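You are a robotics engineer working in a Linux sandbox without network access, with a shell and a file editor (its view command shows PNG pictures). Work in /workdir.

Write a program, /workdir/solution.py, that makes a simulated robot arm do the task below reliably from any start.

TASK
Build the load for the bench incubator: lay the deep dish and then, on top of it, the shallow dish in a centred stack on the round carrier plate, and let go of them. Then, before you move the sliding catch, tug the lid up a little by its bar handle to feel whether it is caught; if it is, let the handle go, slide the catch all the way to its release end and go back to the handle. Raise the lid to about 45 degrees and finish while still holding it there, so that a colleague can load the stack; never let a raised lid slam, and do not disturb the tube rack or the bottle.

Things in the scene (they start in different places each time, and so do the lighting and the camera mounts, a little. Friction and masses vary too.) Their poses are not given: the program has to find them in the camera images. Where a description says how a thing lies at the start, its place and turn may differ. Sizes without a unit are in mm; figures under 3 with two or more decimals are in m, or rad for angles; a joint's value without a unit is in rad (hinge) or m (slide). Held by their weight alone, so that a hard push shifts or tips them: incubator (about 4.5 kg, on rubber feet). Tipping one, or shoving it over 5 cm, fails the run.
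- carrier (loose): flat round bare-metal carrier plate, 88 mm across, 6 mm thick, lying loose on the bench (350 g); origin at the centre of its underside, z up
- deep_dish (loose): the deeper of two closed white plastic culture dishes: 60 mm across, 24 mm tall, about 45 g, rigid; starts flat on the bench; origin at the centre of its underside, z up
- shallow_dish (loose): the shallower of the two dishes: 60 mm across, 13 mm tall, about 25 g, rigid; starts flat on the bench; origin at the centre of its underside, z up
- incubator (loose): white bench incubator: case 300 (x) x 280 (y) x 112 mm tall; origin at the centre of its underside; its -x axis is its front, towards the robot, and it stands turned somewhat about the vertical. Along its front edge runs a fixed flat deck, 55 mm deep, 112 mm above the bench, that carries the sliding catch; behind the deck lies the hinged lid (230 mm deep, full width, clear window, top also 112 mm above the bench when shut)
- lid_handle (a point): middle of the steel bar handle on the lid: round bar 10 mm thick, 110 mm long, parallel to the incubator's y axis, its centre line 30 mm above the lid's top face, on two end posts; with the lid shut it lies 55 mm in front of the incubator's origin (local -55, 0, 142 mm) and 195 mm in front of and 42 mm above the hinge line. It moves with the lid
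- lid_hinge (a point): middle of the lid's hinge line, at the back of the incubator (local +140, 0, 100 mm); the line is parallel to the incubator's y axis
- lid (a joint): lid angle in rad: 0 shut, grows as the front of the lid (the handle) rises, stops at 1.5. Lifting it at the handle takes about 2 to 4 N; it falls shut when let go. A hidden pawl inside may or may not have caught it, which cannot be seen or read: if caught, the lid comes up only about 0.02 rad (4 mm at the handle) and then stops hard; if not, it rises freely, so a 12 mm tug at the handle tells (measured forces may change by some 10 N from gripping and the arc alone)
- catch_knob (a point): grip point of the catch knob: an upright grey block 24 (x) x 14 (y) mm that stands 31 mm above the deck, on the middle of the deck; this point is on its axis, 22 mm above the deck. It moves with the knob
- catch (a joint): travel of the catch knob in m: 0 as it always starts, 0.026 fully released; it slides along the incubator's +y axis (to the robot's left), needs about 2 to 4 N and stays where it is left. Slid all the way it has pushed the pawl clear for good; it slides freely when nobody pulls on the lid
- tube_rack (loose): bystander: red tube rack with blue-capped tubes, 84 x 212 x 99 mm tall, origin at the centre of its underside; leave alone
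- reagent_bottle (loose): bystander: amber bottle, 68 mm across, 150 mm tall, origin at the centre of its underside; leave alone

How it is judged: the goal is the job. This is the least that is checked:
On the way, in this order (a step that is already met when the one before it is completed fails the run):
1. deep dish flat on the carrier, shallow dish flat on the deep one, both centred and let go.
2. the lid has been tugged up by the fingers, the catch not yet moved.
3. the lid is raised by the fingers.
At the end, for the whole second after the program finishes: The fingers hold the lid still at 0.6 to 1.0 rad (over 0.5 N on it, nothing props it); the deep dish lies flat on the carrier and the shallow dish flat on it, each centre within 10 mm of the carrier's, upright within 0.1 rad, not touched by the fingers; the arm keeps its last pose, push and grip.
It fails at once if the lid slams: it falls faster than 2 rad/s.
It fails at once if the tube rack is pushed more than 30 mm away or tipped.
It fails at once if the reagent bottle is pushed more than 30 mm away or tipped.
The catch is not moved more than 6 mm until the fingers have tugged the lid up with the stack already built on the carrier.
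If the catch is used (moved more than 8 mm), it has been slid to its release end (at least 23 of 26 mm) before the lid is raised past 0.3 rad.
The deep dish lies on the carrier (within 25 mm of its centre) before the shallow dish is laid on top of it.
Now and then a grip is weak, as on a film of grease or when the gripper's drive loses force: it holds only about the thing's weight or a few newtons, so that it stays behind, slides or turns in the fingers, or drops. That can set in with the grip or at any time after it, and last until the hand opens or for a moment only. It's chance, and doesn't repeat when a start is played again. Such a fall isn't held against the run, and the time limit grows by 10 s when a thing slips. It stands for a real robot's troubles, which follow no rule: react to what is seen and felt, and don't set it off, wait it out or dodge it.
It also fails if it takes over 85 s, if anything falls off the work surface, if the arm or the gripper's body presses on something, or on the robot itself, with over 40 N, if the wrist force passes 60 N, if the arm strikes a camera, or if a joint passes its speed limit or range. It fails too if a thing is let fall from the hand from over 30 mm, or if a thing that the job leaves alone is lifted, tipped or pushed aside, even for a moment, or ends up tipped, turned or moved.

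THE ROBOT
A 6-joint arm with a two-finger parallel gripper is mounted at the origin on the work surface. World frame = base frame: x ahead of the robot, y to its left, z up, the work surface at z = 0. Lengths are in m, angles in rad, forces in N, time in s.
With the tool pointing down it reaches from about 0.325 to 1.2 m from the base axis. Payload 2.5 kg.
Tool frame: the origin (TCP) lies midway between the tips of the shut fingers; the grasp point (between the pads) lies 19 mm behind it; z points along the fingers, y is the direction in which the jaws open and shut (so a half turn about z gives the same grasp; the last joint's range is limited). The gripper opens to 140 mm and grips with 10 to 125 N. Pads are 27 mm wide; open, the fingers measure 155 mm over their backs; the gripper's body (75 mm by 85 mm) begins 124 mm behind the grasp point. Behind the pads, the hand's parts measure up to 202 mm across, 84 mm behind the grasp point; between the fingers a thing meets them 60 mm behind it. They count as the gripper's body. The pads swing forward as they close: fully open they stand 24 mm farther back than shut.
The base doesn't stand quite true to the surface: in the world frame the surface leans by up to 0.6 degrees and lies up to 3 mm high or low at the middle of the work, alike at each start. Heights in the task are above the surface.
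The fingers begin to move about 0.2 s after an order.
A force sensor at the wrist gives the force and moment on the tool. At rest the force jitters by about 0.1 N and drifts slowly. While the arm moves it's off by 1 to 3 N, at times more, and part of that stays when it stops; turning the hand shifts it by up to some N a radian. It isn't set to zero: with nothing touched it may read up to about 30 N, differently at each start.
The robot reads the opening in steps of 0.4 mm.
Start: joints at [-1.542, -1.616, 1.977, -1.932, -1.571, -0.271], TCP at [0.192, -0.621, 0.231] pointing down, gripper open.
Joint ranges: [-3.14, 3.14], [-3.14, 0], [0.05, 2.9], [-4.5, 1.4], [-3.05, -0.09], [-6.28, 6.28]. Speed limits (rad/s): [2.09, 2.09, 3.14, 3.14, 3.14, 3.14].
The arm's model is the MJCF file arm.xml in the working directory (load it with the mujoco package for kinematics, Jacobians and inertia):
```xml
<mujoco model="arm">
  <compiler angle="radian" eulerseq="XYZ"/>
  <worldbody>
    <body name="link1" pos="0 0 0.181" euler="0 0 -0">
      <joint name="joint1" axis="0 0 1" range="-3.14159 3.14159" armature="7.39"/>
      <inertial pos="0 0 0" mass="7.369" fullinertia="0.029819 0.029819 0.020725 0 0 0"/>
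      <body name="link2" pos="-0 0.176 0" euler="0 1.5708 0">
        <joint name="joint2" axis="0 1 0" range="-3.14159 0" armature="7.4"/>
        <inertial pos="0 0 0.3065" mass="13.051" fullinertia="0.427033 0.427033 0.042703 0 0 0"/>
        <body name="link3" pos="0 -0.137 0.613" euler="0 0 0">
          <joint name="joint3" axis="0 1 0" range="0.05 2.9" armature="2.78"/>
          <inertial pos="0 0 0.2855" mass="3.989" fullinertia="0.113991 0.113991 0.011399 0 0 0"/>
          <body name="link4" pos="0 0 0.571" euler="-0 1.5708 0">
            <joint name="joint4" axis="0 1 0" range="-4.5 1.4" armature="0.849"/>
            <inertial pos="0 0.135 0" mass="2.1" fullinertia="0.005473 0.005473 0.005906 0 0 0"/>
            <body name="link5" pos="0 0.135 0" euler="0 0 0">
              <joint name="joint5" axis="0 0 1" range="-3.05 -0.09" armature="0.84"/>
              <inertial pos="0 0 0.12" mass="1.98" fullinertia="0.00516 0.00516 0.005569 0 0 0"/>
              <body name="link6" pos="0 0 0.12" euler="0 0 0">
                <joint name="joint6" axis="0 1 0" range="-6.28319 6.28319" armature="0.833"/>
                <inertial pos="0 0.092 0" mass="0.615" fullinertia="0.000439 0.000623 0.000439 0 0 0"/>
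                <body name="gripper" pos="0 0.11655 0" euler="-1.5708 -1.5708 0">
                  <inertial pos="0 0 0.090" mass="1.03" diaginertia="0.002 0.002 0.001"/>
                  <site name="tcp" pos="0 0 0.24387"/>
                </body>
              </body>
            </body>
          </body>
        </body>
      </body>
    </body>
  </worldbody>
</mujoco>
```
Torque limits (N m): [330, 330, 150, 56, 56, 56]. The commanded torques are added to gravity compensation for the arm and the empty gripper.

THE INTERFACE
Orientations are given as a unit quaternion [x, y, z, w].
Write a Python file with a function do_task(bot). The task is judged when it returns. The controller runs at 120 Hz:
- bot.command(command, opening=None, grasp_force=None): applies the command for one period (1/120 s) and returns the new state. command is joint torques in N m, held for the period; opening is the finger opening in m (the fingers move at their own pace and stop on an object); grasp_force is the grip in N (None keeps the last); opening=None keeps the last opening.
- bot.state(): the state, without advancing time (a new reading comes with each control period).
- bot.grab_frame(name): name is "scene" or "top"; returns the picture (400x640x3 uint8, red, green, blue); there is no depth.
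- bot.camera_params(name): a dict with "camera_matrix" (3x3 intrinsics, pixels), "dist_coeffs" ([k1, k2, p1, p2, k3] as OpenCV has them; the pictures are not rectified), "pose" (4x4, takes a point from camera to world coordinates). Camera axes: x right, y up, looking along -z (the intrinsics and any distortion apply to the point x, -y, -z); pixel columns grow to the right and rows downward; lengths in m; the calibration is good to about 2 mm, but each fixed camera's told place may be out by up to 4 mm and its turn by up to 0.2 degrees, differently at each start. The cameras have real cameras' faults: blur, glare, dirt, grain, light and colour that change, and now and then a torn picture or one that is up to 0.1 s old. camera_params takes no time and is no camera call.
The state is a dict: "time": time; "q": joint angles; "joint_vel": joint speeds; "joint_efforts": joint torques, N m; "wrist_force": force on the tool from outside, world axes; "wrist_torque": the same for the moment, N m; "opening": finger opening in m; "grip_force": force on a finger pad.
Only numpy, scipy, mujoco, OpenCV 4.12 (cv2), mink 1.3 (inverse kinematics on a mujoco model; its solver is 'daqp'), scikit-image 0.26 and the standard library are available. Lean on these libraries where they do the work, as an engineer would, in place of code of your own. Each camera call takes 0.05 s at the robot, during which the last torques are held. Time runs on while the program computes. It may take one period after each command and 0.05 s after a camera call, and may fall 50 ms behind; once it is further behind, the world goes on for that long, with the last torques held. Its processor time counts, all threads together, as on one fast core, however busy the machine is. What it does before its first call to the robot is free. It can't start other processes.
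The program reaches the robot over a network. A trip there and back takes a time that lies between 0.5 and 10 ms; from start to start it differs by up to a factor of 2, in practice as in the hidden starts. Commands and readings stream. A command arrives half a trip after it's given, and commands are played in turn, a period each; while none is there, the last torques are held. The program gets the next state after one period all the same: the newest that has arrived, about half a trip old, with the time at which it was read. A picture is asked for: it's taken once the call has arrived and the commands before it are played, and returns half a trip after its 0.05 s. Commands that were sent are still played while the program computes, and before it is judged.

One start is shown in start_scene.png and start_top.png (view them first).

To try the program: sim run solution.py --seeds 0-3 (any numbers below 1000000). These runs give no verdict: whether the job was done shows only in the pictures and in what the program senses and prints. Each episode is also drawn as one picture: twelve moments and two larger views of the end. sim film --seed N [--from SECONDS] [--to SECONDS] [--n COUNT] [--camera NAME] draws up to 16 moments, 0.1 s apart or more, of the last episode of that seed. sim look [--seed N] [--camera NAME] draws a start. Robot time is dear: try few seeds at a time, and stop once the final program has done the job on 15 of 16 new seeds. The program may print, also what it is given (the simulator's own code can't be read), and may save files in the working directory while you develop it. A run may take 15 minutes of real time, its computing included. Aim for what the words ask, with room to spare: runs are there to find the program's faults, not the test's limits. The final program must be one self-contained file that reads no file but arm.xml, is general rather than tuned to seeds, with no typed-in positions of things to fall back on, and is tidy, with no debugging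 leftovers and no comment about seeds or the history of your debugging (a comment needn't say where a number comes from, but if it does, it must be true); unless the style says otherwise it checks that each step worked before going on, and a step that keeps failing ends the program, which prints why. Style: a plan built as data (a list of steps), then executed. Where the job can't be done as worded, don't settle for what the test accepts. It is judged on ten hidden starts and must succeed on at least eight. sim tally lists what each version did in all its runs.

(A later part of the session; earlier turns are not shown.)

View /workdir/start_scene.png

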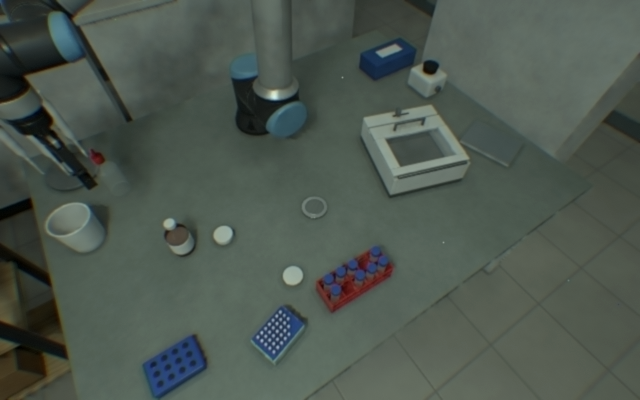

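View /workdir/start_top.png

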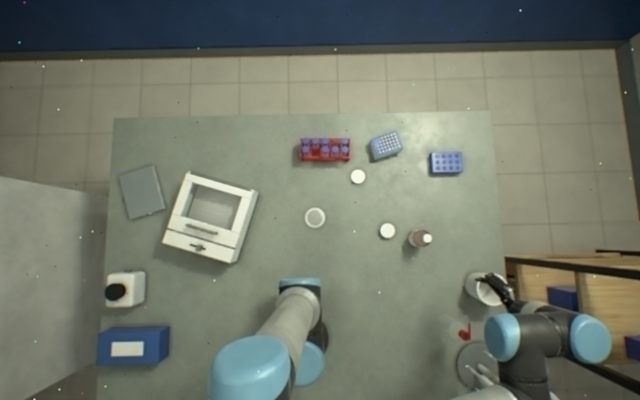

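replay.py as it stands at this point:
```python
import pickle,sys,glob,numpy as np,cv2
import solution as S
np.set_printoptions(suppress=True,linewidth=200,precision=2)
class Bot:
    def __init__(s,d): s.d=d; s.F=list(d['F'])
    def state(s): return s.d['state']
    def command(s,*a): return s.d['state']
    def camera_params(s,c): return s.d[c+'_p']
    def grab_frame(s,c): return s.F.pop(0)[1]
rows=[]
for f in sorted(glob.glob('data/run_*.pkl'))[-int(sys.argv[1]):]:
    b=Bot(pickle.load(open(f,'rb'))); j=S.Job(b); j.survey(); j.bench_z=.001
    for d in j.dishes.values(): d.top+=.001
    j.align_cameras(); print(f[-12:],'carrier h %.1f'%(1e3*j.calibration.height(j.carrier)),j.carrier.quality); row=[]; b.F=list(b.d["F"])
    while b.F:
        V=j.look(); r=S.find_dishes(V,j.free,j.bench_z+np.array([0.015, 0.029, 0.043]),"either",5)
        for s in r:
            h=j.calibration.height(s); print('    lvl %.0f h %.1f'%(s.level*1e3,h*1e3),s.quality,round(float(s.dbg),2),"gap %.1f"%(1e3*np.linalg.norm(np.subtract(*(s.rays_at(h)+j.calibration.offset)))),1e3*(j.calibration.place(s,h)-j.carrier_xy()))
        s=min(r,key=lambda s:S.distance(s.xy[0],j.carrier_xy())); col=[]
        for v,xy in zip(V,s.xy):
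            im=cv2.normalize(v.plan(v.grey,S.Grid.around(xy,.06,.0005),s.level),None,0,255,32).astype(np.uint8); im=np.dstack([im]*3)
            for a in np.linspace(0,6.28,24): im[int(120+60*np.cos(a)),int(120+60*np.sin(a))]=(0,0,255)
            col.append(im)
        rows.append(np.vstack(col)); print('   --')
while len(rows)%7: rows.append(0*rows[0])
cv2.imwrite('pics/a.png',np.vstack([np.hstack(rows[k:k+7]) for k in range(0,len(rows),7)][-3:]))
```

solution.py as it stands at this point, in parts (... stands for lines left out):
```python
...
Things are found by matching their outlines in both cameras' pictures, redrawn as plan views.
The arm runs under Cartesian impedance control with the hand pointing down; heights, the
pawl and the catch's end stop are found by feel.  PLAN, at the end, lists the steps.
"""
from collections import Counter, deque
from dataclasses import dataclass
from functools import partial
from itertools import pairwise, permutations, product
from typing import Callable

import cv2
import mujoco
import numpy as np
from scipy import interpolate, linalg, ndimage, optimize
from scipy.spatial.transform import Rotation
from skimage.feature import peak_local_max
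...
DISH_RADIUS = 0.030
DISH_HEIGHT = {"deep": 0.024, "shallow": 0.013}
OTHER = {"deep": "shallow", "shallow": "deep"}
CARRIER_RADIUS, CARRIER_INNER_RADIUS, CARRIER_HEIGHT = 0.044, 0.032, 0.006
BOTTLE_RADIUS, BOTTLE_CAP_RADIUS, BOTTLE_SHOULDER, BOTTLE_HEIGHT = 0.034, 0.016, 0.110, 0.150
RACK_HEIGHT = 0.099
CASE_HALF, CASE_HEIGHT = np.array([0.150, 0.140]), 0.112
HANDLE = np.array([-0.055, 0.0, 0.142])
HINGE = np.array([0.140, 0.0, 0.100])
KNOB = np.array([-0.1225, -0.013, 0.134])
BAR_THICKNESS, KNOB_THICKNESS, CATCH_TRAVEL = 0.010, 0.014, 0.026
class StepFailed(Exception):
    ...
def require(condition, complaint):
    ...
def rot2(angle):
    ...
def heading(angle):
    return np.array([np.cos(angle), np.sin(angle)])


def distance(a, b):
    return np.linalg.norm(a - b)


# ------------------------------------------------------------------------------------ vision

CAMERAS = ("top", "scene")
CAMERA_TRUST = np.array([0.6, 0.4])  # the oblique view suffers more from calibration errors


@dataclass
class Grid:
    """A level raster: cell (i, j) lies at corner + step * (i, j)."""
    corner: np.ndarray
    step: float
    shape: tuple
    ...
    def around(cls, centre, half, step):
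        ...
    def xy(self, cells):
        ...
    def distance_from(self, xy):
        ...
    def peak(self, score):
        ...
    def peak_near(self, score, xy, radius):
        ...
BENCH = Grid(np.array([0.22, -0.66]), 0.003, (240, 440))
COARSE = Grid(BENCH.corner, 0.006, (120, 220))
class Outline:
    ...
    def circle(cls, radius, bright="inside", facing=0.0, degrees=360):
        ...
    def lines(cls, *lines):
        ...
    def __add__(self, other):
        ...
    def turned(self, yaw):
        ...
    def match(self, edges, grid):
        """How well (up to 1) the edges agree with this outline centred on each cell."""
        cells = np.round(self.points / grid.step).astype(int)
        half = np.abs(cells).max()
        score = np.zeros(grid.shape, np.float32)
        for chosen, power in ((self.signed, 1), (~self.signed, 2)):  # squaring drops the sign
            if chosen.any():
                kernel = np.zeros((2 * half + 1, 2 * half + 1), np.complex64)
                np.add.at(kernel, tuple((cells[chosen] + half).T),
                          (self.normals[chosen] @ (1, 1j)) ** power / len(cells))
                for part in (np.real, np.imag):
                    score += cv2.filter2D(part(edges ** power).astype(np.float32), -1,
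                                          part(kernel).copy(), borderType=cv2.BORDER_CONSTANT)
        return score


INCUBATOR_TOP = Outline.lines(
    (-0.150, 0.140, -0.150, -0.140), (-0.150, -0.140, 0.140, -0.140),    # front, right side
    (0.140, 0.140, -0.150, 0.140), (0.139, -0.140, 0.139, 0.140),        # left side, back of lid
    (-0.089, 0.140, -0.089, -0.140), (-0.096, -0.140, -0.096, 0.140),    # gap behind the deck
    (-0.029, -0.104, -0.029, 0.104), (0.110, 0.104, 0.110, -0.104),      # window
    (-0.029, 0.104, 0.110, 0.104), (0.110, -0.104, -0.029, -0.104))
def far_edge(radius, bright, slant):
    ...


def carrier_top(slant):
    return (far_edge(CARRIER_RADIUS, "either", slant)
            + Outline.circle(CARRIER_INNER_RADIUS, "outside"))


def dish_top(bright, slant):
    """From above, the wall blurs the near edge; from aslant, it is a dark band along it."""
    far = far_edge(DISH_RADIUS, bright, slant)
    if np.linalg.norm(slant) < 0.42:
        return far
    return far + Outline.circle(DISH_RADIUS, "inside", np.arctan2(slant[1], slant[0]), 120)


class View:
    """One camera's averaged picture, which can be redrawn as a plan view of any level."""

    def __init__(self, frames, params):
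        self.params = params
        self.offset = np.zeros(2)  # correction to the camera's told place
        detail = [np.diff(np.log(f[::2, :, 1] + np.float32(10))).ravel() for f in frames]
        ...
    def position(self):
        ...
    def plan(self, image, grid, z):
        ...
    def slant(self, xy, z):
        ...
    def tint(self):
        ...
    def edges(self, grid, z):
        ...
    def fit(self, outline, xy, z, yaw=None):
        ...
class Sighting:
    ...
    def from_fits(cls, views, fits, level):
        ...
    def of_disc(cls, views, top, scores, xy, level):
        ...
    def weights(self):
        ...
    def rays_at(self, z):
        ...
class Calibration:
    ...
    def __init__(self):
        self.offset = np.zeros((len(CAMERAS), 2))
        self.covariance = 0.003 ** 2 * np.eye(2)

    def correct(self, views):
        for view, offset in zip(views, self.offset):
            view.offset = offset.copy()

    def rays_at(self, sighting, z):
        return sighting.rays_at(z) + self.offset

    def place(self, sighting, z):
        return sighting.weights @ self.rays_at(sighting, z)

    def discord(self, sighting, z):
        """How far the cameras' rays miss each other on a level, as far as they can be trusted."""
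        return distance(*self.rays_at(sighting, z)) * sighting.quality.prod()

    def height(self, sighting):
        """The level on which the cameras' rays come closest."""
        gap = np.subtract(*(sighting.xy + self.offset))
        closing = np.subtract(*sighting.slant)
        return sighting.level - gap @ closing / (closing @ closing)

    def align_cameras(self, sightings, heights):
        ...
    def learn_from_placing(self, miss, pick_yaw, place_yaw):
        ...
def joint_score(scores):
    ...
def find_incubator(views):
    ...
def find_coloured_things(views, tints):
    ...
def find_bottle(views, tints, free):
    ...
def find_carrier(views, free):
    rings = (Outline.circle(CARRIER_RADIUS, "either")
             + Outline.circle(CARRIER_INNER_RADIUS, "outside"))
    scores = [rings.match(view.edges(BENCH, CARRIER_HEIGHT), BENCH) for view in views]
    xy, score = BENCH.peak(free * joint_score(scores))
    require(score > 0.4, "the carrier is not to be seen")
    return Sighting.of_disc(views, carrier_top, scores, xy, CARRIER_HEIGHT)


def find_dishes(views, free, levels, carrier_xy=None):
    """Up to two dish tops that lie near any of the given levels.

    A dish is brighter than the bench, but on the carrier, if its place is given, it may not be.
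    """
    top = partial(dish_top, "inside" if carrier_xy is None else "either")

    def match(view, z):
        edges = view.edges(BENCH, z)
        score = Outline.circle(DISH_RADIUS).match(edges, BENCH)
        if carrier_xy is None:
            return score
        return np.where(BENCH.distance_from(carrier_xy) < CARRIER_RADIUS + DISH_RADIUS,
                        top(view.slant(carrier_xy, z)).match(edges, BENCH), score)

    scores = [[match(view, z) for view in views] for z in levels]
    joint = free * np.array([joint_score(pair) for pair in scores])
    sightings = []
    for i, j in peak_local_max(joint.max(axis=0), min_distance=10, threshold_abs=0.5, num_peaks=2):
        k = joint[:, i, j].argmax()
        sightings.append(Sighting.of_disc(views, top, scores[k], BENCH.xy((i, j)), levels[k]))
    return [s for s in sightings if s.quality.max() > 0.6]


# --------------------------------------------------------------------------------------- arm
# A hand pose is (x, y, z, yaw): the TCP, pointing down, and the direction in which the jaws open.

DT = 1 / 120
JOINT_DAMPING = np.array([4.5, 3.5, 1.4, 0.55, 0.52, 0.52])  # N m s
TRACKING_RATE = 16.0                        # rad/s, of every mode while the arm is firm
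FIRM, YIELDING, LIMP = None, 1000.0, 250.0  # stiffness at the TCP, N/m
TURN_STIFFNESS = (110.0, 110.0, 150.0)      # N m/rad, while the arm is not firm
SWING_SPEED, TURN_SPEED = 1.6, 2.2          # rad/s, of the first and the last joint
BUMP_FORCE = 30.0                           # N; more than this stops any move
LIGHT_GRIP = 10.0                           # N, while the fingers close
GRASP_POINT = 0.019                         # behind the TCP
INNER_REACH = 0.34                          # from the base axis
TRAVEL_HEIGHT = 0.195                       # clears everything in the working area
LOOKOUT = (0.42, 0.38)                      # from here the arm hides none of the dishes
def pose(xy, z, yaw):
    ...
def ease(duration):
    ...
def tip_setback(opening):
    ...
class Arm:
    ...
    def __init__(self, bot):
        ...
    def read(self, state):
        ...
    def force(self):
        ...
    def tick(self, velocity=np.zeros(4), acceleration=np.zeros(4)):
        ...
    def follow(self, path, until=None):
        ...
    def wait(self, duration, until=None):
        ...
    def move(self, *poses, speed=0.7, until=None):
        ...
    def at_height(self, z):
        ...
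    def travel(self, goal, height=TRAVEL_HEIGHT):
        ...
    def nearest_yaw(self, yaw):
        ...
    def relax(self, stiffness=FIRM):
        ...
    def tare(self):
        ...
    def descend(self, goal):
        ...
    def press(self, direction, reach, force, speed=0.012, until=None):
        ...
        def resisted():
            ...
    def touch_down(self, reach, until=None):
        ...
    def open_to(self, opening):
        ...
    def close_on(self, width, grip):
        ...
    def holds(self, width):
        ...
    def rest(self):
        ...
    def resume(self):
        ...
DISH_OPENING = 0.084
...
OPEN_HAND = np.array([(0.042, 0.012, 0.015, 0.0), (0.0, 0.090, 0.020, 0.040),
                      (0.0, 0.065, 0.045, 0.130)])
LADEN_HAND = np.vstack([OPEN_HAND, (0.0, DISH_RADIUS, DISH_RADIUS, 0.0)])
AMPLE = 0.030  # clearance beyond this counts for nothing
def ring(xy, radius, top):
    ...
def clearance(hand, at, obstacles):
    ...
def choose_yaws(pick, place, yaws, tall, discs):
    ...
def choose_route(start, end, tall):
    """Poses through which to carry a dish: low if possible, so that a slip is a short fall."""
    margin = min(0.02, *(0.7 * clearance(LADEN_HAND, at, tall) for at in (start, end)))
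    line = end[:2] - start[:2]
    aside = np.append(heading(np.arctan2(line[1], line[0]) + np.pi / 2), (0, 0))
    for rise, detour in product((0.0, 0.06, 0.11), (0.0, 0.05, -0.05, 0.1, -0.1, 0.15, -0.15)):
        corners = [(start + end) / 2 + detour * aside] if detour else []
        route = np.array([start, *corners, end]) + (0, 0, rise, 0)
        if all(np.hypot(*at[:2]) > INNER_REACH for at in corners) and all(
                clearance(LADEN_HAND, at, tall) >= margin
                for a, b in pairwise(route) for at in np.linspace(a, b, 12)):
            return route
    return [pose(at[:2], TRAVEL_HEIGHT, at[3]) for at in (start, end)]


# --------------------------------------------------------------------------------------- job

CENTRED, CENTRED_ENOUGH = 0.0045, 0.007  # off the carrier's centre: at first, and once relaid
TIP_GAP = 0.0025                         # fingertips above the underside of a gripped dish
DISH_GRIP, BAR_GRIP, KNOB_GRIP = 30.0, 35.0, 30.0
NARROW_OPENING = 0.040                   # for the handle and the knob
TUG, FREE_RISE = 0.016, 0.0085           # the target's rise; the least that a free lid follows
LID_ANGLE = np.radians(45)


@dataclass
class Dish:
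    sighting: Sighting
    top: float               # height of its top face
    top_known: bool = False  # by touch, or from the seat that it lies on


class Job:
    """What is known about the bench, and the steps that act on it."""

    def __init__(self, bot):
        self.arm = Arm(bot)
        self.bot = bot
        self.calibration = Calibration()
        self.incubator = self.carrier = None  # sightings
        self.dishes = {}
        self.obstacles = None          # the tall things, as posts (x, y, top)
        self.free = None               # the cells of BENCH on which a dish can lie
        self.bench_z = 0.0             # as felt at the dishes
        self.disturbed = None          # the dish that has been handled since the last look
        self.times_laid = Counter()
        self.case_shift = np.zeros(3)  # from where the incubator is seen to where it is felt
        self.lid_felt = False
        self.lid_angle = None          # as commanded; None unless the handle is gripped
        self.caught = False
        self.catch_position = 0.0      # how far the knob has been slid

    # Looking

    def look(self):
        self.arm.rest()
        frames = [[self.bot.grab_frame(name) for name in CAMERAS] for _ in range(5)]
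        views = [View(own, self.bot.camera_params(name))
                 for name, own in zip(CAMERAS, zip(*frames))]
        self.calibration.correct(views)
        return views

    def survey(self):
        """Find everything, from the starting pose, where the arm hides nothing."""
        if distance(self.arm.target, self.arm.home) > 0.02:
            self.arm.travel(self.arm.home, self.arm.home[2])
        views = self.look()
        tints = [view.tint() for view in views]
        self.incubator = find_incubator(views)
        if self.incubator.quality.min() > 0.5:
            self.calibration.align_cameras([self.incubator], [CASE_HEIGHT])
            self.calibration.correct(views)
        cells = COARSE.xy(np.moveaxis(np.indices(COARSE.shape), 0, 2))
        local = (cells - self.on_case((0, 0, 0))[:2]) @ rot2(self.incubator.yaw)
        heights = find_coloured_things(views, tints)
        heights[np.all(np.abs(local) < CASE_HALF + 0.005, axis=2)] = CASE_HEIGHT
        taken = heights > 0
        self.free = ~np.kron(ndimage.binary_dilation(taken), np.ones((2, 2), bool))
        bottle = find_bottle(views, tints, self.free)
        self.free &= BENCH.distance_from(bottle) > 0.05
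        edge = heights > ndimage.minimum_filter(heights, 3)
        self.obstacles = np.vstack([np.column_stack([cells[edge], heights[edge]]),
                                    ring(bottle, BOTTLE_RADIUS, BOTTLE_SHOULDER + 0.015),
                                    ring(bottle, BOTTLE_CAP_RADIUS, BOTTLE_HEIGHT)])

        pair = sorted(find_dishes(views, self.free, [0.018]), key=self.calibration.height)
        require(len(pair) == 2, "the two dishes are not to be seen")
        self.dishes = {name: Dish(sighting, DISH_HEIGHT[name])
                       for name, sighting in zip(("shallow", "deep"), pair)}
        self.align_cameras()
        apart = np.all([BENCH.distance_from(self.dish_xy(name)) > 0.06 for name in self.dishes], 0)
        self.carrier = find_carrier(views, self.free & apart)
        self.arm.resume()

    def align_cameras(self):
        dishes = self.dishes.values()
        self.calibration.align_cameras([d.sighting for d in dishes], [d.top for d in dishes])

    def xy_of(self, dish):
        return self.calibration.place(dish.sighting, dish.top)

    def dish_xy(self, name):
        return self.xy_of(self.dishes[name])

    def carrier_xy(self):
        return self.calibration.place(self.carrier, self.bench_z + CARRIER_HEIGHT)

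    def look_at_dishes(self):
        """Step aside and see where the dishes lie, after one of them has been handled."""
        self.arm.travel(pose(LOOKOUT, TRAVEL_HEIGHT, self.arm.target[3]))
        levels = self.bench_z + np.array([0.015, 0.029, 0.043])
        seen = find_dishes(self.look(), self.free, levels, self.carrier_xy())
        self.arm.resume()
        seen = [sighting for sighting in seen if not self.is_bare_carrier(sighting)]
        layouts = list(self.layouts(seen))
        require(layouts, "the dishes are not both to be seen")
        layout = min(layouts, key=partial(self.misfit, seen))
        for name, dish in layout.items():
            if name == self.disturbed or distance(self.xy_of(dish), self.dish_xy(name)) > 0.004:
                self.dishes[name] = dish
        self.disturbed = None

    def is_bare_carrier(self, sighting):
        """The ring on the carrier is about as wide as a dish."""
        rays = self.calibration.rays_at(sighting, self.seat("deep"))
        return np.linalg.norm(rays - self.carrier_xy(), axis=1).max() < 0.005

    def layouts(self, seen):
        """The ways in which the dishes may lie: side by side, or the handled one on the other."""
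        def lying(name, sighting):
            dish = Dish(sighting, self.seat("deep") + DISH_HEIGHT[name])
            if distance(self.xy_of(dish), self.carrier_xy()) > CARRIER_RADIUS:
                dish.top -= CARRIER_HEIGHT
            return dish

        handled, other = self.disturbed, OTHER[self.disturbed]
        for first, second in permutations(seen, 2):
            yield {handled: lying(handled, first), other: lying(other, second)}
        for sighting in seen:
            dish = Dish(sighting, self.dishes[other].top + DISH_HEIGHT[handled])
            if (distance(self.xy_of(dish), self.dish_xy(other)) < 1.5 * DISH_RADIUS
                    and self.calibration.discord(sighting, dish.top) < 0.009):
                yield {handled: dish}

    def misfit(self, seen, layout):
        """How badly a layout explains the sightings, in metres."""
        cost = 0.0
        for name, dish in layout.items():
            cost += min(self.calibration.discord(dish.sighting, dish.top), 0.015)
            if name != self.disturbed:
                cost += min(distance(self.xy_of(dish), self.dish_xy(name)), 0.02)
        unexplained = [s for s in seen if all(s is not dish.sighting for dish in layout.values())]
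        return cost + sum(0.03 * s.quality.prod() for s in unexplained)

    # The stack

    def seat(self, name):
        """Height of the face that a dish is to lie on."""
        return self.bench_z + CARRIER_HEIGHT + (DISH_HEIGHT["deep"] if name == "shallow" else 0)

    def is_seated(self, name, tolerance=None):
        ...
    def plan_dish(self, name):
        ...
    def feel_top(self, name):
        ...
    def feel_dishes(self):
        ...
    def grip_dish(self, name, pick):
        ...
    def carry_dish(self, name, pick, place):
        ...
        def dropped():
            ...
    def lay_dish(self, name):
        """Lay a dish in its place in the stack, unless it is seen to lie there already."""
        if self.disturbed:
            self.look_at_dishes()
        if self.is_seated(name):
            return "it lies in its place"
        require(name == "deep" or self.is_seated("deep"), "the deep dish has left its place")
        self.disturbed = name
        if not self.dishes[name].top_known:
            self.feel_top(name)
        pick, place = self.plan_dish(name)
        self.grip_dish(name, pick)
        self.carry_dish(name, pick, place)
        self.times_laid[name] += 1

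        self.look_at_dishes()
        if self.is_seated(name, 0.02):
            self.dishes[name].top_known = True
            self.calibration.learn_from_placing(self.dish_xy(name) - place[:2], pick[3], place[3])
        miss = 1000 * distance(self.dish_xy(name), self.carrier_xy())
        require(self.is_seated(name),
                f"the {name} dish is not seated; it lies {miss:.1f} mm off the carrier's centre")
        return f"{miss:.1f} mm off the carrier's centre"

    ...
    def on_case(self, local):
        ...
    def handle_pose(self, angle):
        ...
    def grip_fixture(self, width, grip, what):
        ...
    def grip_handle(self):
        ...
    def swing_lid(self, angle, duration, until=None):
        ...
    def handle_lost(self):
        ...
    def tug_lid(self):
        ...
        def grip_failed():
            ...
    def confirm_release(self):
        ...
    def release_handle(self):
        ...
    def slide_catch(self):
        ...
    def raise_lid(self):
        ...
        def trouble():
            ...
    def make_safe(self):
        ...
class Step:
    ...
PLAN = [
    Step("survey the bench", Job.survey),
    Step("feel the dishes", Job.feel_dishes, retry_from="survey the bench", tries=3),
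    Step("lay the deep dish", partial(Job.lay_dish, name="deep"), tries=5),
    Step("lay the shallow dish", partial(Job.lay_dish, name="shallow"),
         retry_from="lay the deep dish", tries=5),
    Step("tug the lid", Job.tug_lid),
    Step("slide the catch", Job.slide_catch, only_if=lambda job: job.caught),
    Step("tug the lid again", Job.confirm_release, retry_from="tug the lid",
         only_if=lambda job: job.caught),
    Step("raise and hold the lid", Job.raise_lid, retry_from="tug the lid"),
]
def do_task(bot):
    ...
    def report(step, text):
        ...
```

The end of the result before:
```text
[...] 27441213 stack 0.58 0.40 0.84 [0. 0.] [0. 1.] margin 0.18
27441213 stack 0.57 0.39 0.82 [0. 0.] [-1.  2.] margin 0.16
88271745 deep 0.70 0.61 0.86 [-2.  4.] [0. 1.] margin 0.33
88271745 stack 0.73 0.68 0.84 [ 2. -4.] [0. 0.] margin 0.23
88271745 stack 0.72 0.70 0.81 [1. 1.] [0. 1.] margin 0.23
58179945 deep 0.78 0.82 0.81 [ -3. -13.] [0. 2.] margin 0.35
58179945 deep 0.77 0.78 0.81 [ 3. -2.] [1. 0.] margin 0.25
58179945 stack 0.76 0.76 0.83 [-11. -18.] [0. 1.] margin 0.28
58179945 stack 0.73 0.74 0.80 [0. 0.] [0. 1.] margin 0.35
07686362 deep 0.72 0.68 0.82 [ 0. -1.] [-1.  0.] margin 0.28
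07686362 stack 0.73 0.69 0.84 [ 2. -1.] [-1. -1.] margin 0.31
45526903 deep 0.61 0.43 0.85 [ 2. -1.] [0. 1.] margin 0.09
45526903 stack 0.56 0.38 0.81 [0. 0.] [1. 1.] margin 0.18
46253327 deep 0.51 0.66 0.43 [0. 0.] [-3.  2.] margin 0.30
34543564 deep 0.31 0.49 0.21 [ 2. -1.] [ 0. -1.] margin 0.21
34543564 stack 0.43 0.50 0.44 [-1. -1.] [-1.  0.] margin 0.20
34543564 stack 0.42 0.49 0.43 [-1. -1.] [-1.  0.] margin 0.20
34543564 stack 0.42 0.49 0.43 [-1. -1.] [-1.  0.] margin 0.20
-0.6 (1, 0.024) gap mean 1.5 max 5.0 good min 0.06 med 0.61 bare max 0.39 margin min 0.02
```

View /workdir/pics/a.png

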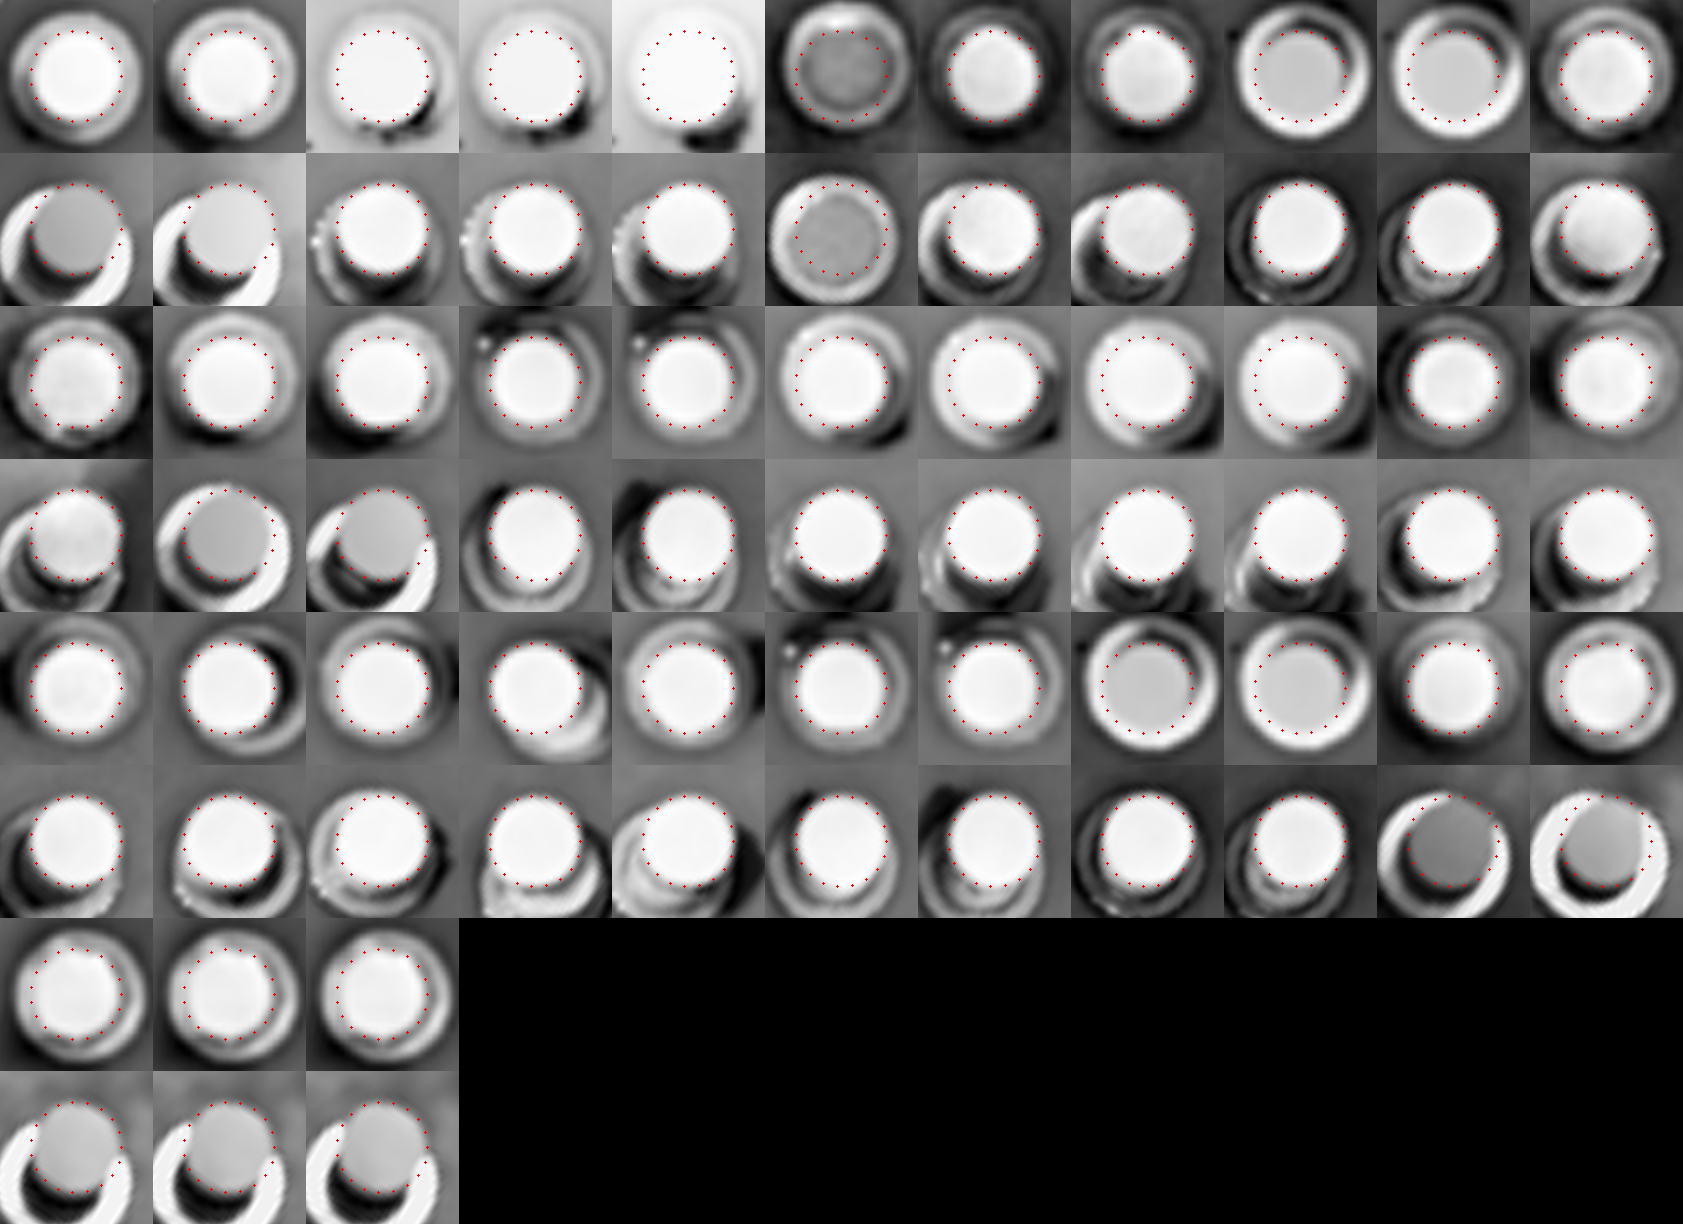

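```bash
cd /workdir; python - <<'E'
s=open('solution.py').read()
def rep(a,b,n=1):
    global s
    assert s.count(a)==n,(a,s.count(a))
    s=s.replace(a,b)
def between(a,b,new):
    global s
    i=s.index(a); j=s.index(b,i); s=s[:i]+new+s[j:]
between("        for chosen, power in","        return score",'''        normals = self.normals @ (1, 1j)
        unsigned = edges ** 2 / (np.abs(edges) + 1e-6)  # doubling the angle drops the sign
        for chosen, field, wanted in ((self.signed, edges, normals),
                                      (~self.signed, unsigned, normals ** 2)):
            if chosen.any():
                kernel = np.zeros((2 * half + 1, 2 * half + 1), np.complex64)
                np.add.at(kernel, tuple((cells[chosen] + half).T), wanted[chosen] / len(cells))
                for part in (np.real, np.imag):
                    score += cv2.filter2D(part(field).astype(np.float32), -1, part(kernel).copy(),
                                          borderType=cv2.BORDER_CONSTANT)
''')
between("def dish_top","class View",'''def is_oblique(slant):
    """Whether a dish's wall shows as a dark band; from higher up it only blurs the near edge."""
    return np.linalg.norm(slant) > 0.42


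def dish_top(slant, bright="inside"):
    far = far_edge(DISH_RADIUS, bright, slant)
    near = Outline.circle(DISH_RADIUS, "inside", np.arctan2(slant[1], slant[0]), 120)
    return far + near if is_oblique(slant) else far


''')
between("def find_dishes","# ------------------------------------------------------------------------------",'''def find_dishes(views, free, levels, threshold, count):
    """Dish tops near any of the given levels that stand out bright from the bench."""
    rim = Outline.circle(DISH_RADIUS)
    scores = [[rim.match(view.edges(BENCH, z), BENCH) for view in views] for z in levels]
    joint = free * np.array([joint_score(pair) for pair in scores])
    sightings = []
    for i, j in peak_local_max(joint.max(axis=0), min_distance=10, threshold_abs=threshold,
                               num_peaks=count):
        k = joint[:, i, j].argmax()
        sightings.append(Sighting.of_disc(views, dish_top, scores[k], BENCH.xy((i, j)), levels[k]))
    return sightings


def find_on_carrier(views, carrier_xy, z):
    """A dish top on a given level above the carrier, and a score for it.

    The bare metal may outshine the dish, so look for a plain disc with any edge around it.
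    """
    grid = Grid.around(carrier_xy, 0.075, 0.001)
    radius = Grid.around((0, 0), 0.024, grid.step).distance_from(np.zeros(2))
    inside = ((radius > 0.018) & (radius < 0.024)).astype(float)
    scores = []
    for view in views:
        gx, gy = np.gradient(cv2.GaussianBlur(view.plan(view.grey, grid, z), (0, 0), 1.0))
        size = np.hypot(gx, gy)
        edges = (gx + 1j * gy) / np.hypot(size, 0.6 * np.percentile(size, 90) + 0.02)
        slant = view.slant(carrier_xy, z)
        rim = (dish_top(slant, "either") if is_oblique(slant)
               else Outline.circle(DISH_RADIUS, "either"))
        scores.append(rim.match(edges, grid)
                      - cv2.filter2D(np.abs(edges), -1, inside / inside.sum()))
    xy, score = grid.peak_near(cv2.GaussianBlur(np.mean(scores, axis=0), (0, 0), 1.0), carrier_xy,
                               ON_CARRIER + 0.005)
    return Sighting.from_fits(views, [(xy, None, 1.0)] * len(views), z), score


''')
rep('''more from calibration errors
''','''more from calibration errors
ON_CARRIER = 0.030                   # a dish this near its centre is seen against the carrier
''')
between("    def discord","    def height","")
between("    def rays_at(self, sighting, z):\n        return sighting","    def height",'''    def place(self, sighting, z):
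        return sighting.weights @ (sighting.rays_at(z) + self.offset)

''')
rep("pairwise, permutations, product","pairwise, product")
rep("find_dishes(views, self.free, [0.018]), key=self.calibration.height)","find_dishes(views, self.free, [0.018], threshold=0.55, count=2),\n                      key=self.calibration.height)")
between("    def look_at_dishes","    # The stack",'''    def look_at_dishes(self):
        """Step aside and see where the dishes lie, after one of them has been handled."""
        self.arm.travel(pose(LOOKOUT, TRAVEL_HEIGHT, self.arm.target[3]))
        views = self.look()
        seen = find_dishes(views, self.free & (BENCH.distance_from(LOOKOUT) > 0.3),
                           self.bench_z + np.array([0.017, 0.032]), threshold=0.75, count=3)
        on_carrier = {}
        for name, height in DISH_HEIGHT.items():
            sighting, score = find_on_carrier(views, self.carrier_xy(), self.seat(name) + height)
            on_carrier[name] = Dish(sighting, sighting.level), score
        self.arm.resume()

        handled, other = self.disturbed, OTHER[self.disturbed]

        def from_other(dish):
            return distance(self.xy_of(dish), self.dish_xy(other))

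        found = (Dish(sighting, self.calibration.height(sighting)) for sighting in seen)
        beside = sorted((dish for dish in found
                         if distance(self.xy_of(dish), self.carrier_xy()) > ON_CARRIER),
                        key=from_other)
        other_now = self.dishes[other]
        if len(beside) > 1 or (beside and from_other(beside[0]) < 0.015
                               and beside[0].top < other_now.top + 0.012):
            other_now = beside.pop(0)
        elif other == "deep" and beside and from_other(beside[0]) > 1.8 * DISH_RADIUS:
            other_now = on_carrier[other][0]
        if beside:
            self.dishes[handled] = beside[0]
        else:
            dish, score = on_carrier[handled]
            require(score > max(0.15, on_carrier[other][1] - 0.03),
                    f"the {handled} dish is not to be seen")
            self.dishes[handled] = dish
        if from_other(other_now) > 0.004:
            self.dishes[other] = other_now
        self.disturbed = None

''')
between("        if self.is_seated(name):\n            return \"it lies","        pick, place = self.plan_dish(name)\n        self.grip_dish",'''        require(name == "deep" or self.is_seated("deep"), "the deep dish has left its place")
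        self.disturbed = name
        if not self.dishes[name].top_known:
            self.feel_top(name)
        if self.is_seated(name):
            self.disturbed = None
            return "it lies in its place"
''')
open('solution.py','w').write(s)
E
cat > replay5.py <<'E'
import pickle,sys,glob,numpy as np
import solution as S
np.set_printoptions(suppress=True,linewidth=220,precision=1)
exec(open('replay.py').read().split('rows=[]')[0].split('precision=2)')[1])
o=S.peak_local_max; PK=[]; SC=[]
def plm(im,**k):
    PK[:]=im[tuple(o(im,min_distance=10,num_peaks=3).T)]; return o(im,**k)
S.peak_local_max=plm
oc=S.find_on_carrier
def foc(*a):
    r=oc(*a); SC.append(r[1]); return r
S.find_on_carrier=foc
for f in sorted(glob.glob('data/run_*.pkl'))[-int(sys.argv[1]):]:
    b=Bot(pickle.load(open(f,'rb'))); j=S.Job(b); j.survey(); j.bench_z=.001; j.arm.travel=lambda *a:None
    for d in j.dishes.values(): d.top+=.001
    j.align_cameras(); print(f[-12:]); b.F=list(b.d['F']); name='deep'
    while b.F:
        F=list(b.F); j.disturbed=name; SC.clear()
        V=j.look(); b.F=F
        if name=='deep' and all(S.distance(s.xy[0],j.carrier_xy())<.04 for s in S.find_dishes(V,j.free,[.018],.8,3)): name=j.disturbed='shallow'
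        try: j.look_at_dishes(); e=''
        except S.StepFailed as x: e=x
        print('   ',name,100*np.array(PK),100*np.array(SC),[(m,round(1e3*float(d.top)),1e3*(j.dish_xy(m)-j.carrier_xy())) for m,d in j.dishes.items()],e)
E
python replay5.py 20 | sed 's/array//g'; python - <<'E'
exec(open('/workdir/off.py').read().split('ims=[]')[0])
o=S.Grid.peak; R=[]
def pk(g,s):
    if g is S.BENCH and s.min()>-.9: R.append(s[tuple(S.peak_local_max(s,min_distance=10,num_peaks=2).T)].round(2))
    return o(g,s)
S.Grid.peak=pk
for i in range(24):
    R.clear(); j=S.Job(Bot(load(i))); j.survey(); print(i,'bottle/carrier',*R, (1e3*np.subtract(*(j.carrier.rays_at(.006)+j.calibration.offset))).round(1))
E
```

```text
70422557.pkl
    deep [99.  98.7 44.8] [28.2  6.6] [('shallow', 14, ([140.3, -91.1])), ('deep', 25, ([  69.8, -179.8]))] 
    deep [98.8 73.3 41.6] [54.3 15.9] [('shallow', 14, ([140.3, -91.1])), ('deep', 31, ([-3.,  2.]))] 
    shallow [74.3 42.2 35.6] [23.5 53.8] [('shallow', 44, ([-1.,  1.])), ('deep', 31, ([-3.,  2.]))] 
31555456.pkl
    deep [96.5 88.1 46.4] [10.9  3.3] [('shallow', 14, ([  27.1, -241.3])), ('deep', 25, ([ -55.5, -199.2]))] 
    deep [95.5 89.8 45.1] [76.4 46.8] [('shallow', 14, ([  27.1, -241.3])), ('deep', 31, ([-2., -4.]))] 
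    deep [98.2 92.3 44.3] [75.9 45.8] [('shallow', 14, ([  27.1, -241.3])), ('deep', 31, ([ 0., -1.]))] 
    shallow [78.7 44.3 43.7] [45.2 63.8] [('shallow', 44, ([ 0., -1.])), ('deep', 31, ([ 0., -1.]))] 
99560641.pkl
    deep [98.9 98.5 46. ] [5.3 2.5] [('shallow', 14, ([-182.4, -246. ])), ('deep', 26, ([ -31.2, -366.1]))] 
    deep [98.9 95.1 36.8] [59.7 27.9] [('shallow', 14, ([-182.4, -246. ])), ('deep', 31, ([ 0., -0.]))] 
    shallow [95.4 37.5 36.4] [48.8 60.3] [('shallow', 44, ([-1., -1.])), ('deep', 31, ([ 0., -0.]))] 
36167230.pkl
    deep [99.4 99.3 50.8] [20.7  9.5] [('shallow', 14, ([ -52.1, -147.7])), ('deep', 26, ([ 74.3, -85.4]))] 
    deep [99.3 76.6 49.9] [58.7 49.7] [('shallow', 14, ([ -52.1, -147.7])), ('deep', 31, ([2., 0.]))] 
    shallow [70.7 50.  48.1] [38.6 56.6] [('shallow', 44, ([0., 0.])), ('deep', 31, ([2., 0.]))] 
83153696.pkl
    deep [98.1 97.8 51.3] [5.6 7.7] [('shallow', 14, ([ -59.2, -161.2])), ('deep', 25, ([ -10.9, -296.9]))] 
    deep [97.5 92.8 45.3] [62.1 32.4] [('shallow', 14, ([ -59.2, -161.2])), ('deep', 31, ([ 3., -1.]))] 
    shallow [88.8 44.2 39.2] [29.2 60.1] [('shallow', 44, ([0., 0.])), ('deep', 31, ([ 3., -1.]))] 
63190828.pkl
    deep [98.5 98.1 48.6] [28.8 17.7] [('shallow', 14, ([  29.1, -137.8])), ('deep', 25, ([  36.2, -241.8]))] 
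    deep [98.7 72.  45.1] [55.  33.6] [('shallow', 14, ([  29.1, -137.8])), ('deep', 31, ([ 2., -1.]))] 
    shallow [75.5 44.9 40.2] [28.8 57.7] [('shallow', 44, ([ 0., -1.])), ('deep', 31, ([ 2., -1.]))] 
42877913.pkl
    deep [99.2 99.1 51.1] [24.   8.3] [('shallow', 14, ([ -33.4, -267.6])), ('deep', 25, ([ 111.5, -226.2]))] 
    deep [99.1 98.1 51.9] [71.1 42.9] [('shallow', 14, ([ -33.4, -267.6])), ('deep', 31, ([ 1., -1.]))] 
    shallow [97.6 51.9 38.9] [41.9 73. ] [('shallow', 44, ([ 1., -2.])), ('deep', 31, ([ 1., -1.]))] 
27441213.pkl
    deep [98.5 98.3 38.5] [9.9 2.7] [('shallow', 14, ([ 136.4, -121.1])), ('deep', 26, ([ 110. , -263.1]))] 
    deep [99.2 95.9 41.4] [65.5 41. ] [('shallow', 14, ([ 136.4, -121.1])), ('deep', 31, ([ 3., -2.]))] 
    deep [99.2 93.9 41.7] [60.3 41.4] [('shallow', 14, ([ 136.4, -121.1])), ('deep', 31, ([0., 0.]))] 
    shallow [92.  41.6 39.1] [40.4 58.5] [('shallow', 44, ([0., 0.])), ('deep', 31, ([0., 0.]))] 
    shallow [92.5 41.3 39.3] [40.2 56.3] [('shallow', 44, ([0., 0.])), ('deep', 31, ([0., 0.]))] 
88271745.pkl
    deep [98.8 98.7 52.8] [ 5.7 -1.8] [('shallow', 14, ([ -25. , -135.2])), ('deep', 25, ([-114.5,  -88.2]))] 
    deep [98.8 97.5 41.3] [69.6 36.8] [('shallow', 14, ([ -25. , -135.2])), ('deep', 31, ([-2.,  4.]))] 
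    shallow [96.8 42.  39. ] [50.1 72.6] [('shallow', 44, ([ 2., -4.])), ('deep', 31, ([-2.,  4.]))] 
    shallow [96.9 39.3 38.6] [48.8 71.3] [('shallow', 44, ([1., 1.])), ('deep', 31, ([-2.,  4.]))] 
58179945.pkl
    deep [99.2 98.9 43. ] [15.3 -0.9] [('shallow', 14, ([-103.8, -251.9])), ('deep', 25, ([  -6.7, -163.4]))] 
    deep [98.9 98.4 45.6] [78.6 44.2] [('shallow', 14, ([-103.8, -251.9])), ('deep', 31, ([ -3., -13.]))] 
    deep [98.9 97.7 44.4] [76.9 51.8] [('shallow', 14, ([-103.8, -251.9])), ('deep', 31, ([ 3., -2.]))] 
    shallow [96.6 45.  43.6] [47.7 75.9] [('shallow', 44, ([-11., -18.])), ('deep', 31, ([ 3., -2.]))] 
    shallow [95.3 45.3 43.4] [38.6 73.6] [('shallow', 44, ([ 0., -0.])), ('deep', 31, ([ 3., -2.]))] 
07686362.pkl
    deep [99.2 99.1 51.1] [24.   8.3] [('shallow', 14, ([ -33.4, -267.6])), ('deep', 25, ([ 111.5, -226.2]))] 
    deep [99.1 99.1 52.2] [24.1  8.2] [('shallow', 14, ([ -33.4, -267.6])), ('deep', 25, ([ 111.4, -227.6]))] 
    deep [99.1 98.  52.2] [71.2 43.9] [('shallow', 14, ([ -33.4, -267.6])), ('deep', 31, ([ 0., -1.]))] 
    shallow [97.6 52.2 39. ] [42.2 72.4] [('shallow', 44, ([ 1., -2.])), ('deep', 31, ([ 0., -1.]))] 
45526903.pkl
    deep [99.4 99.3 50.8] [20.7  9.5] [('shallow', 14, ([ -52.1, -147.7])), ('deep', 26, ([ 74.3, -85.4]))] 
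    deep [99.3 76.7 49.7] [61.  51.9] [('shallow', 14, ([ -52.1, -147.7])), ('deep', 31, ([ 2., -1.]))] 
    shallow [70.6 49.9 48.2] [38.6 56.4] [('shallow', 44, ([0., 0.])), ('deep', 31, ([ 2., -1.]))] 
46253327.pkl
    deep [97.9 97.7 46.7] [15.5  6.2] [('shallow', 14, ([-145.4, -322.6])), ('deep', 25, ([-100.2, -184.8]))] 
    deep [98.1 73.3 34.6] [50.  19.6] [('shallow', 14, ([-145.4, -322.6])), ('deep', 31, ([0., 0.]))] 
34543564.pkl
    deep [98.3 98.2 47. ] [38.7 20.3] [('shallow', 14, ([112.9, -52.7])), ('deep', 25, ([ -66.3, -140.5]))] 
    deep [98.5 64.4 44.6] [30.8 10.1] [('shallow', 14, ([112.9, -52.7])), ('deep', 31, ([ 2., -1.]))] 
    shallow [75.9 44.8 44.6] [23.2 43.3] [('shallow', 44, ([-1., -1.])), ('deep', 31, ([ 2., -1.]))] 
    shallow [75.8 44.8 44.6] [22.5 42.4] [('shallow', 44, ([-1., -1.])), ('deep', 31, ([ 2., -1.]))] 
    shallow [75.8 44.8 44.7] [22.6 42.4] [('shallow', 44, ([-1., -1.])), ('deep', 31, ([ 2., -1.]))] 
0 bottle/carrier [0.92 0.38] [-0.3 -0.8]
1 bottle/carrier [0.95 0.32] [ 0.3 -0.8]
2 bottle/carrier [0.83 0.42] [2.4 0.6]
3 bottle/carrier [0.81 0.43] [-0.2  0. ]
4 bottle/carrier [0.92 0.36] [ 0.6 -0.4]
5 bottle/carrier [0.96 0.32] [ 0.9 -0.8]
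6 bottle/carrier [0.78 0.42] [-1.4 -0. ]
7 bottle/carrier [0.95 0.41] [-0.1 -0.9]
8 bottle/carrier [0.84 0.36] [-0.4  0.5]
9 bottle/carrier [1.25 0.8 ] [0.68 0.4 ] [ 1.4 -0.4]
10 bottle/carrier [0.87 0.32] [ 1.4 -1.5]
11 bottle/carrier [0.49 0.35] [ 1.4 -0.1]
12 bottle/carrier [1.28 0.68] [0.95 0.39] [0.7 0.7]
13 bottle/carrier [1.15 0.64] [0.73 0.39] [0.9 0.5]
14 bottle/carrier [0.63 0.36] [ 3.9 -1.1]
15 bottle/carrier [0.86 0.42] [ 0.3 -0.2]
16 bottle/carrier [0.83 0.42] [0.5 0.2]
17 bottle/carrier [0.95 0.37] [-0.2  1. ]
18 bottle/carrier [0.87 0.45] [-0.4 -0.1]
19 bottle/carrier [1.29 0.71] [0.96 0.42] [-0.6 -1. ]
20 bottle/carrier [0.81 0.36] [0.  1.5]
21 bottle/carrier [0.78 0.39] [ 1.2 -0.5]
22 bottle/carrier [0.86 0.39] [0.3 0. ]
23 bottle/carrier [0.95 0.32] [ 0.7 -0.1]
```

```bash
cd /workdir; python - <<'E'
exec(open('/workdir/off.py').read().split('ims=[]')[0])
import glob,pickle
top2=lambda s: s[tuple(S.peak_local_max(s,min_distance=14,num_peaks=2,exclude_border=False).T)].round(2)
R=[];Bo=[]
oc=S.find_carrier
def fc(views,free):
    E=[v.edges(S.BENCH,.006) for v in views]
    a=[S.Outline.circle(.044,'either').match(e,S.BENCH) for e in E]; b=[S.Outline.circle(.032,'outside').match(e,S.BENCH) for e in E]
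    R.append([top2(free*S.joint_score([w*x+(1-w)*y for x,y in zip(a,b)])) for w in (.5,.67,.8,1)]); return oc(views,free)
S.find_carrier=fc
ob=S.find_bottle
def fb(*a):
    o=S.Grid.peak
    def pk(g,s): Bo.append(top2(s)); return o(g,s)
    S.Grid.peak=pk; r=ob(*a); S.Grid.peak=o; return r
S.find_bottle=fb
D=[load(i) for i in range(24)]
for f in sorted(glob.glob('data/run_*.pkl'))[-2:]:
    d=pickle.load(open(f,'rb')); D.append(dict(d,top=[x for c,x in d['F'][:10] if c=='top'],scene=[x for c,x in d['F'][:10] if c=='scene']))
for d in D: S.Job(Bot(d)).survey()
R=np.array(R); Bo=np.array(Bo)
print('carrier worst true',R[:,:,0].min(0),'worst false',R[:,:,1].max(0),'min margin',(R[:,:,0]-R[:,:,1]).min(0)); print(Bo.T)
E
```

```text
carrier worst true [0.49 0.62 0.71 0.79] worst false [0.48 0.45 0.45 0.47] min margin [0.14 0.32 0.36 0.4 ]
[[1.28 1.28 1.27 1.27 1.27 1.25 1.28 1.27 1.23 1.25 1.05 0.9  1.28 1.15 1.19 1.14 1.25 1.26 1.24 1.29 1.18 1.24 1.27 1.28 1.25 1.28]
 [0.64 0.59 0.76 0.63 0.66 0.67 0.69 0.7  0.81 0.8  0.57 0.57 0.79 0.64 0.68 0.73 0.71 0.8  0.56 0.71 0.7  0.75 0.7  0.72 0.59 0.73]]
```

```bash
cd /workdir; python - <<'E'
s=open('solution.py').read()
def rep(a,b,n=1):
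    global s
    assert s.count(a)==n,(a,s.count(a))
    s=s.replace(a,b)
rep('''    rings = (Outline.circle(CARRIER_RADIUS, "either")
             + Outline.circle(CARRIER_INNER_RADIUS, "outside"))
    scores = [rings.match(''','''    rim = Outline.circle(CARRIER_RADIUS, "either")
    scores = [rim.match(''')
rep('require(score > 0.4, "the carrier','require(score > 0.5, "the carrier')
rep("threshold=0.75","threshold=0.68")
rep('''            require(score > max(0.15, on_carrier[other][1] - 0.03),
                    f"the {handled} dish is not to be seen")
''','''            deep_alone = handled == "shallow" and on_carrier["deep"][1] > score
            require(score > 0.15 and not deep_alone, f"the {handled} dish is not to be seen")
''')
rep('''        found = (Dish(sighting''','''        # Of the dishes beside the carrier, one that lies where the other dish lay is that dish.
        found = (Dish(sighting''')
rep('''            other_now = on_carrier[other][0]
''','''            other_now = on_carrier[other][0]  # the falling dish may have knocked it
''')
open('solution.py','w').write(s)
E
python off.py 0 24 | grep -v route | cut -c1-62 | paste - - -; python replay5.py 20 | grep -c "not to be"; awk 'length>100{print FILENAME": "FNR}' solution.py; sim run solution.py --seeds 200-203
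```

```text
0 t 0.54 0.005 car res [-0.3 -0.6] [0.9   0.883] inc [0.953 0.	1 t 0.55 0.004 car res [ 0.4 -1. ] [0.883 0.808] inc [0.877 0.	2 t 0.53 0.004 car res [-7.2 10.4] [0.9   0.367] inc [0.853 0.
3 t 0.54 0.004 car res [-0.2 -0. ] [0.725 0.733] inc [0.875 0.	4 t 0.54 0.004 car res [ 0.7 -0.4] [0.717 0.85 ] inc [0.875 0.	5 t 0.50 0.003 car res [ 0.7 -0.9] [0.9 0.9] inc [0.81  0.807]
6 t 0.44 0.008 car res [-1.4 -0. ] [0.8  0.85] inc [0.87  0.83	7 t 0.46 0.003 car res [-0. -1.] [0.842 0.875] inc [0.88  0.83	8 t 0.43 0.004 car res [-0.4  0.5] [0.925 0.633] inc [0.873 0.
9 t 0.44 0.004 car res [ 1.3 -0.4] [0.725 0.933] inc [0.845 0.	10 t 0.43 0.003 car res [ 1.5 -1.4] [0.858 0.725] inc [0.787 0	11 t 0.45 0.003 car res [ 1.5 -0.2] [0.733 0.867] inc [0.752 0
12 t 0.42 0.003 car res [0.7 0.7] [0.875 0.883] inc [0.887 0.7	13 t 0.42 0.003 car res [0.9 0.6] [0.842 0.825] inc [0.68  0.7	14 t 0.43 0.003 car res [ 3.8 -0.9] [0.933 0.75 ] inc [0.833 0
15 t 0.48 0.004 car res [ 0.3 -0.3] [0.9   0.883] inc [0.895 0	16 t 0.49 0.003 car res [0.5 0.2] [0.825 0.892] inc [0.845 0.8	17 t 0.50 0.003 car res [-0.4  1. ] [0.883 0.8  ] inc [0.873 0
18 t 0.51 0.003 car res [-0.3 -0.1] [0.867 0.942] inc [0.92  0	19 t 0.50 0.004 car res [-0.6 -1. ] [0.9   0.775] inc [0.885 0	20 t 0.55 0.005 car res [-0.1  1.7] [0.867 0.85 ] inc [0.75 0.
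21 t 0.47 0.006 car res [ 1.1 -0.6] [0.867 0.75 ] inc [0.895 0	22 t 0.57 0.004 car res [ 0.2 -0.2] [0.783 0.908] inc [0.828 0	23 t 0.48 0.004 car res [ 0.7 -0.1] [0.975 0.792] inc [0.902 0
0
seed 200: ran (42.16 s, 0.52 s of it while the program computed)
  peaks (forces smoothed over 0.04 s; joint_speed as a share of its limit): {'wrist_N': 9.63, 'joint_speed': 0.77}
  printed:
      1.2 s  survey the bench: done
      8.4 s  feel the dishes: done
     18.6 s  lay the deep dish: 2.8 mm off the carrier's centre
     29.0 s  lay the shallow dish: 1.0 mm off the carrier's centre
     36.4 s  tug the lid: free: up 12.8 mm with 3.4 N
     40.9 s  raise and hold the lid: held at 44 degrees
seed 201: ran (54.53 s, 0.72 s of it while the program computed)
  peaks (forces smoothed over 0.04 s; joint_speed as a share of its limit): {'wrist_N': 10.28, 'joint_speed': 0.81}
  printed:
      1.2 s  survey the bench: done
      8.4 s  feel the dishes: done
     19.1 s  lay the deep dish: 1.4 mm off the carrier's centre
     23.9 s  lay the shallow dish: failed, the shallow dish has slipped out of the fingers
     27.9 s  lay the deep dish: it lies in its place
     41.2 s  lay the shallow dish: 1.0 mm off the carrier's centre
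     48.7 s  tug the lid: free: up 12.4 mm with 3.8 N
     53.2 s  raise and hold the lid: held at 44 degrees
seed 202: ran (76.82 s, 0.88 s of it while the program computed)
  peaks (forces smoothed over 0.04 s; joint_speed as a share of its limit): {'wrist_N': 14.75, 'joint_speed': 0.74}
  printed:
      1.2 s  survey the bench: done
      8.3 s  feel the dishes: done
     18.9 s  lay the deep dish: 2.0 mm off the carrier's centre
     30.6 s  lay the shallow dish: failed, the shallow dish is not seated; it lies 5.4 mm off the carrier's centre
     31.1 s  lay the deep dish: it lies in its place
     40.3 s  lay the shallow dish: failed, the shallow dish is not to be seen
     41.9 s  lay the deep dish: failed, the shallow dish is not to be seen
     43.8 s  lay the deep dish: it lies in its place
     48.0 s  lay the shallow dish: it lies in its place
     56.1 s  tug the lid: caught: up 5.5 mm with 10.7 N
     64.3 s  slide the catch: end stop felt 24.5 mm from where the knob was seen
     71.0 s  tug the lid again: free: up 12.2 mm with 3.5 N
     75.5 s  raise and hold the lid: held at 44 degrees
seed 203: ran (56.56 s, 0.53 s of it while the program computed)
  peaks (forces smoothed over 0.04 s; joint_speed as a share of its limit): {'wrist_N': 14.48, 'joint_speed': 0.79}
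  printed:
      1.2 s  survey the bench: done
      8.4 s  feel the dishes: done
     18.3 s  lay the deep dish: 1.4 mm off the carrier's centre
     28.6 s  lay the shallow dish: 1.0 mm off the carrier's centre
     35.9 s  tug the lid: caught: up 5.5 mm with 10.5 N
     44.0 s  slide the catch: end stop felt 26.0 mm from where the knob was seen
     50.8 s  tug the lid again: free: up 12.4 mm with 3.3 N
     55.3 s  raise and hold the lid: held at 44 degrees
seed 200 drawn, picture: /workdir/pics/film_47_200.png
seed 201 drawn, picture: /workdir/pics/film_47_201.png
seed 202 drawn, picture: /workdir/pics/film_47_202.png
seed 203 drawn, picture: /workdir/pics/film_47_203.png
4 run
```

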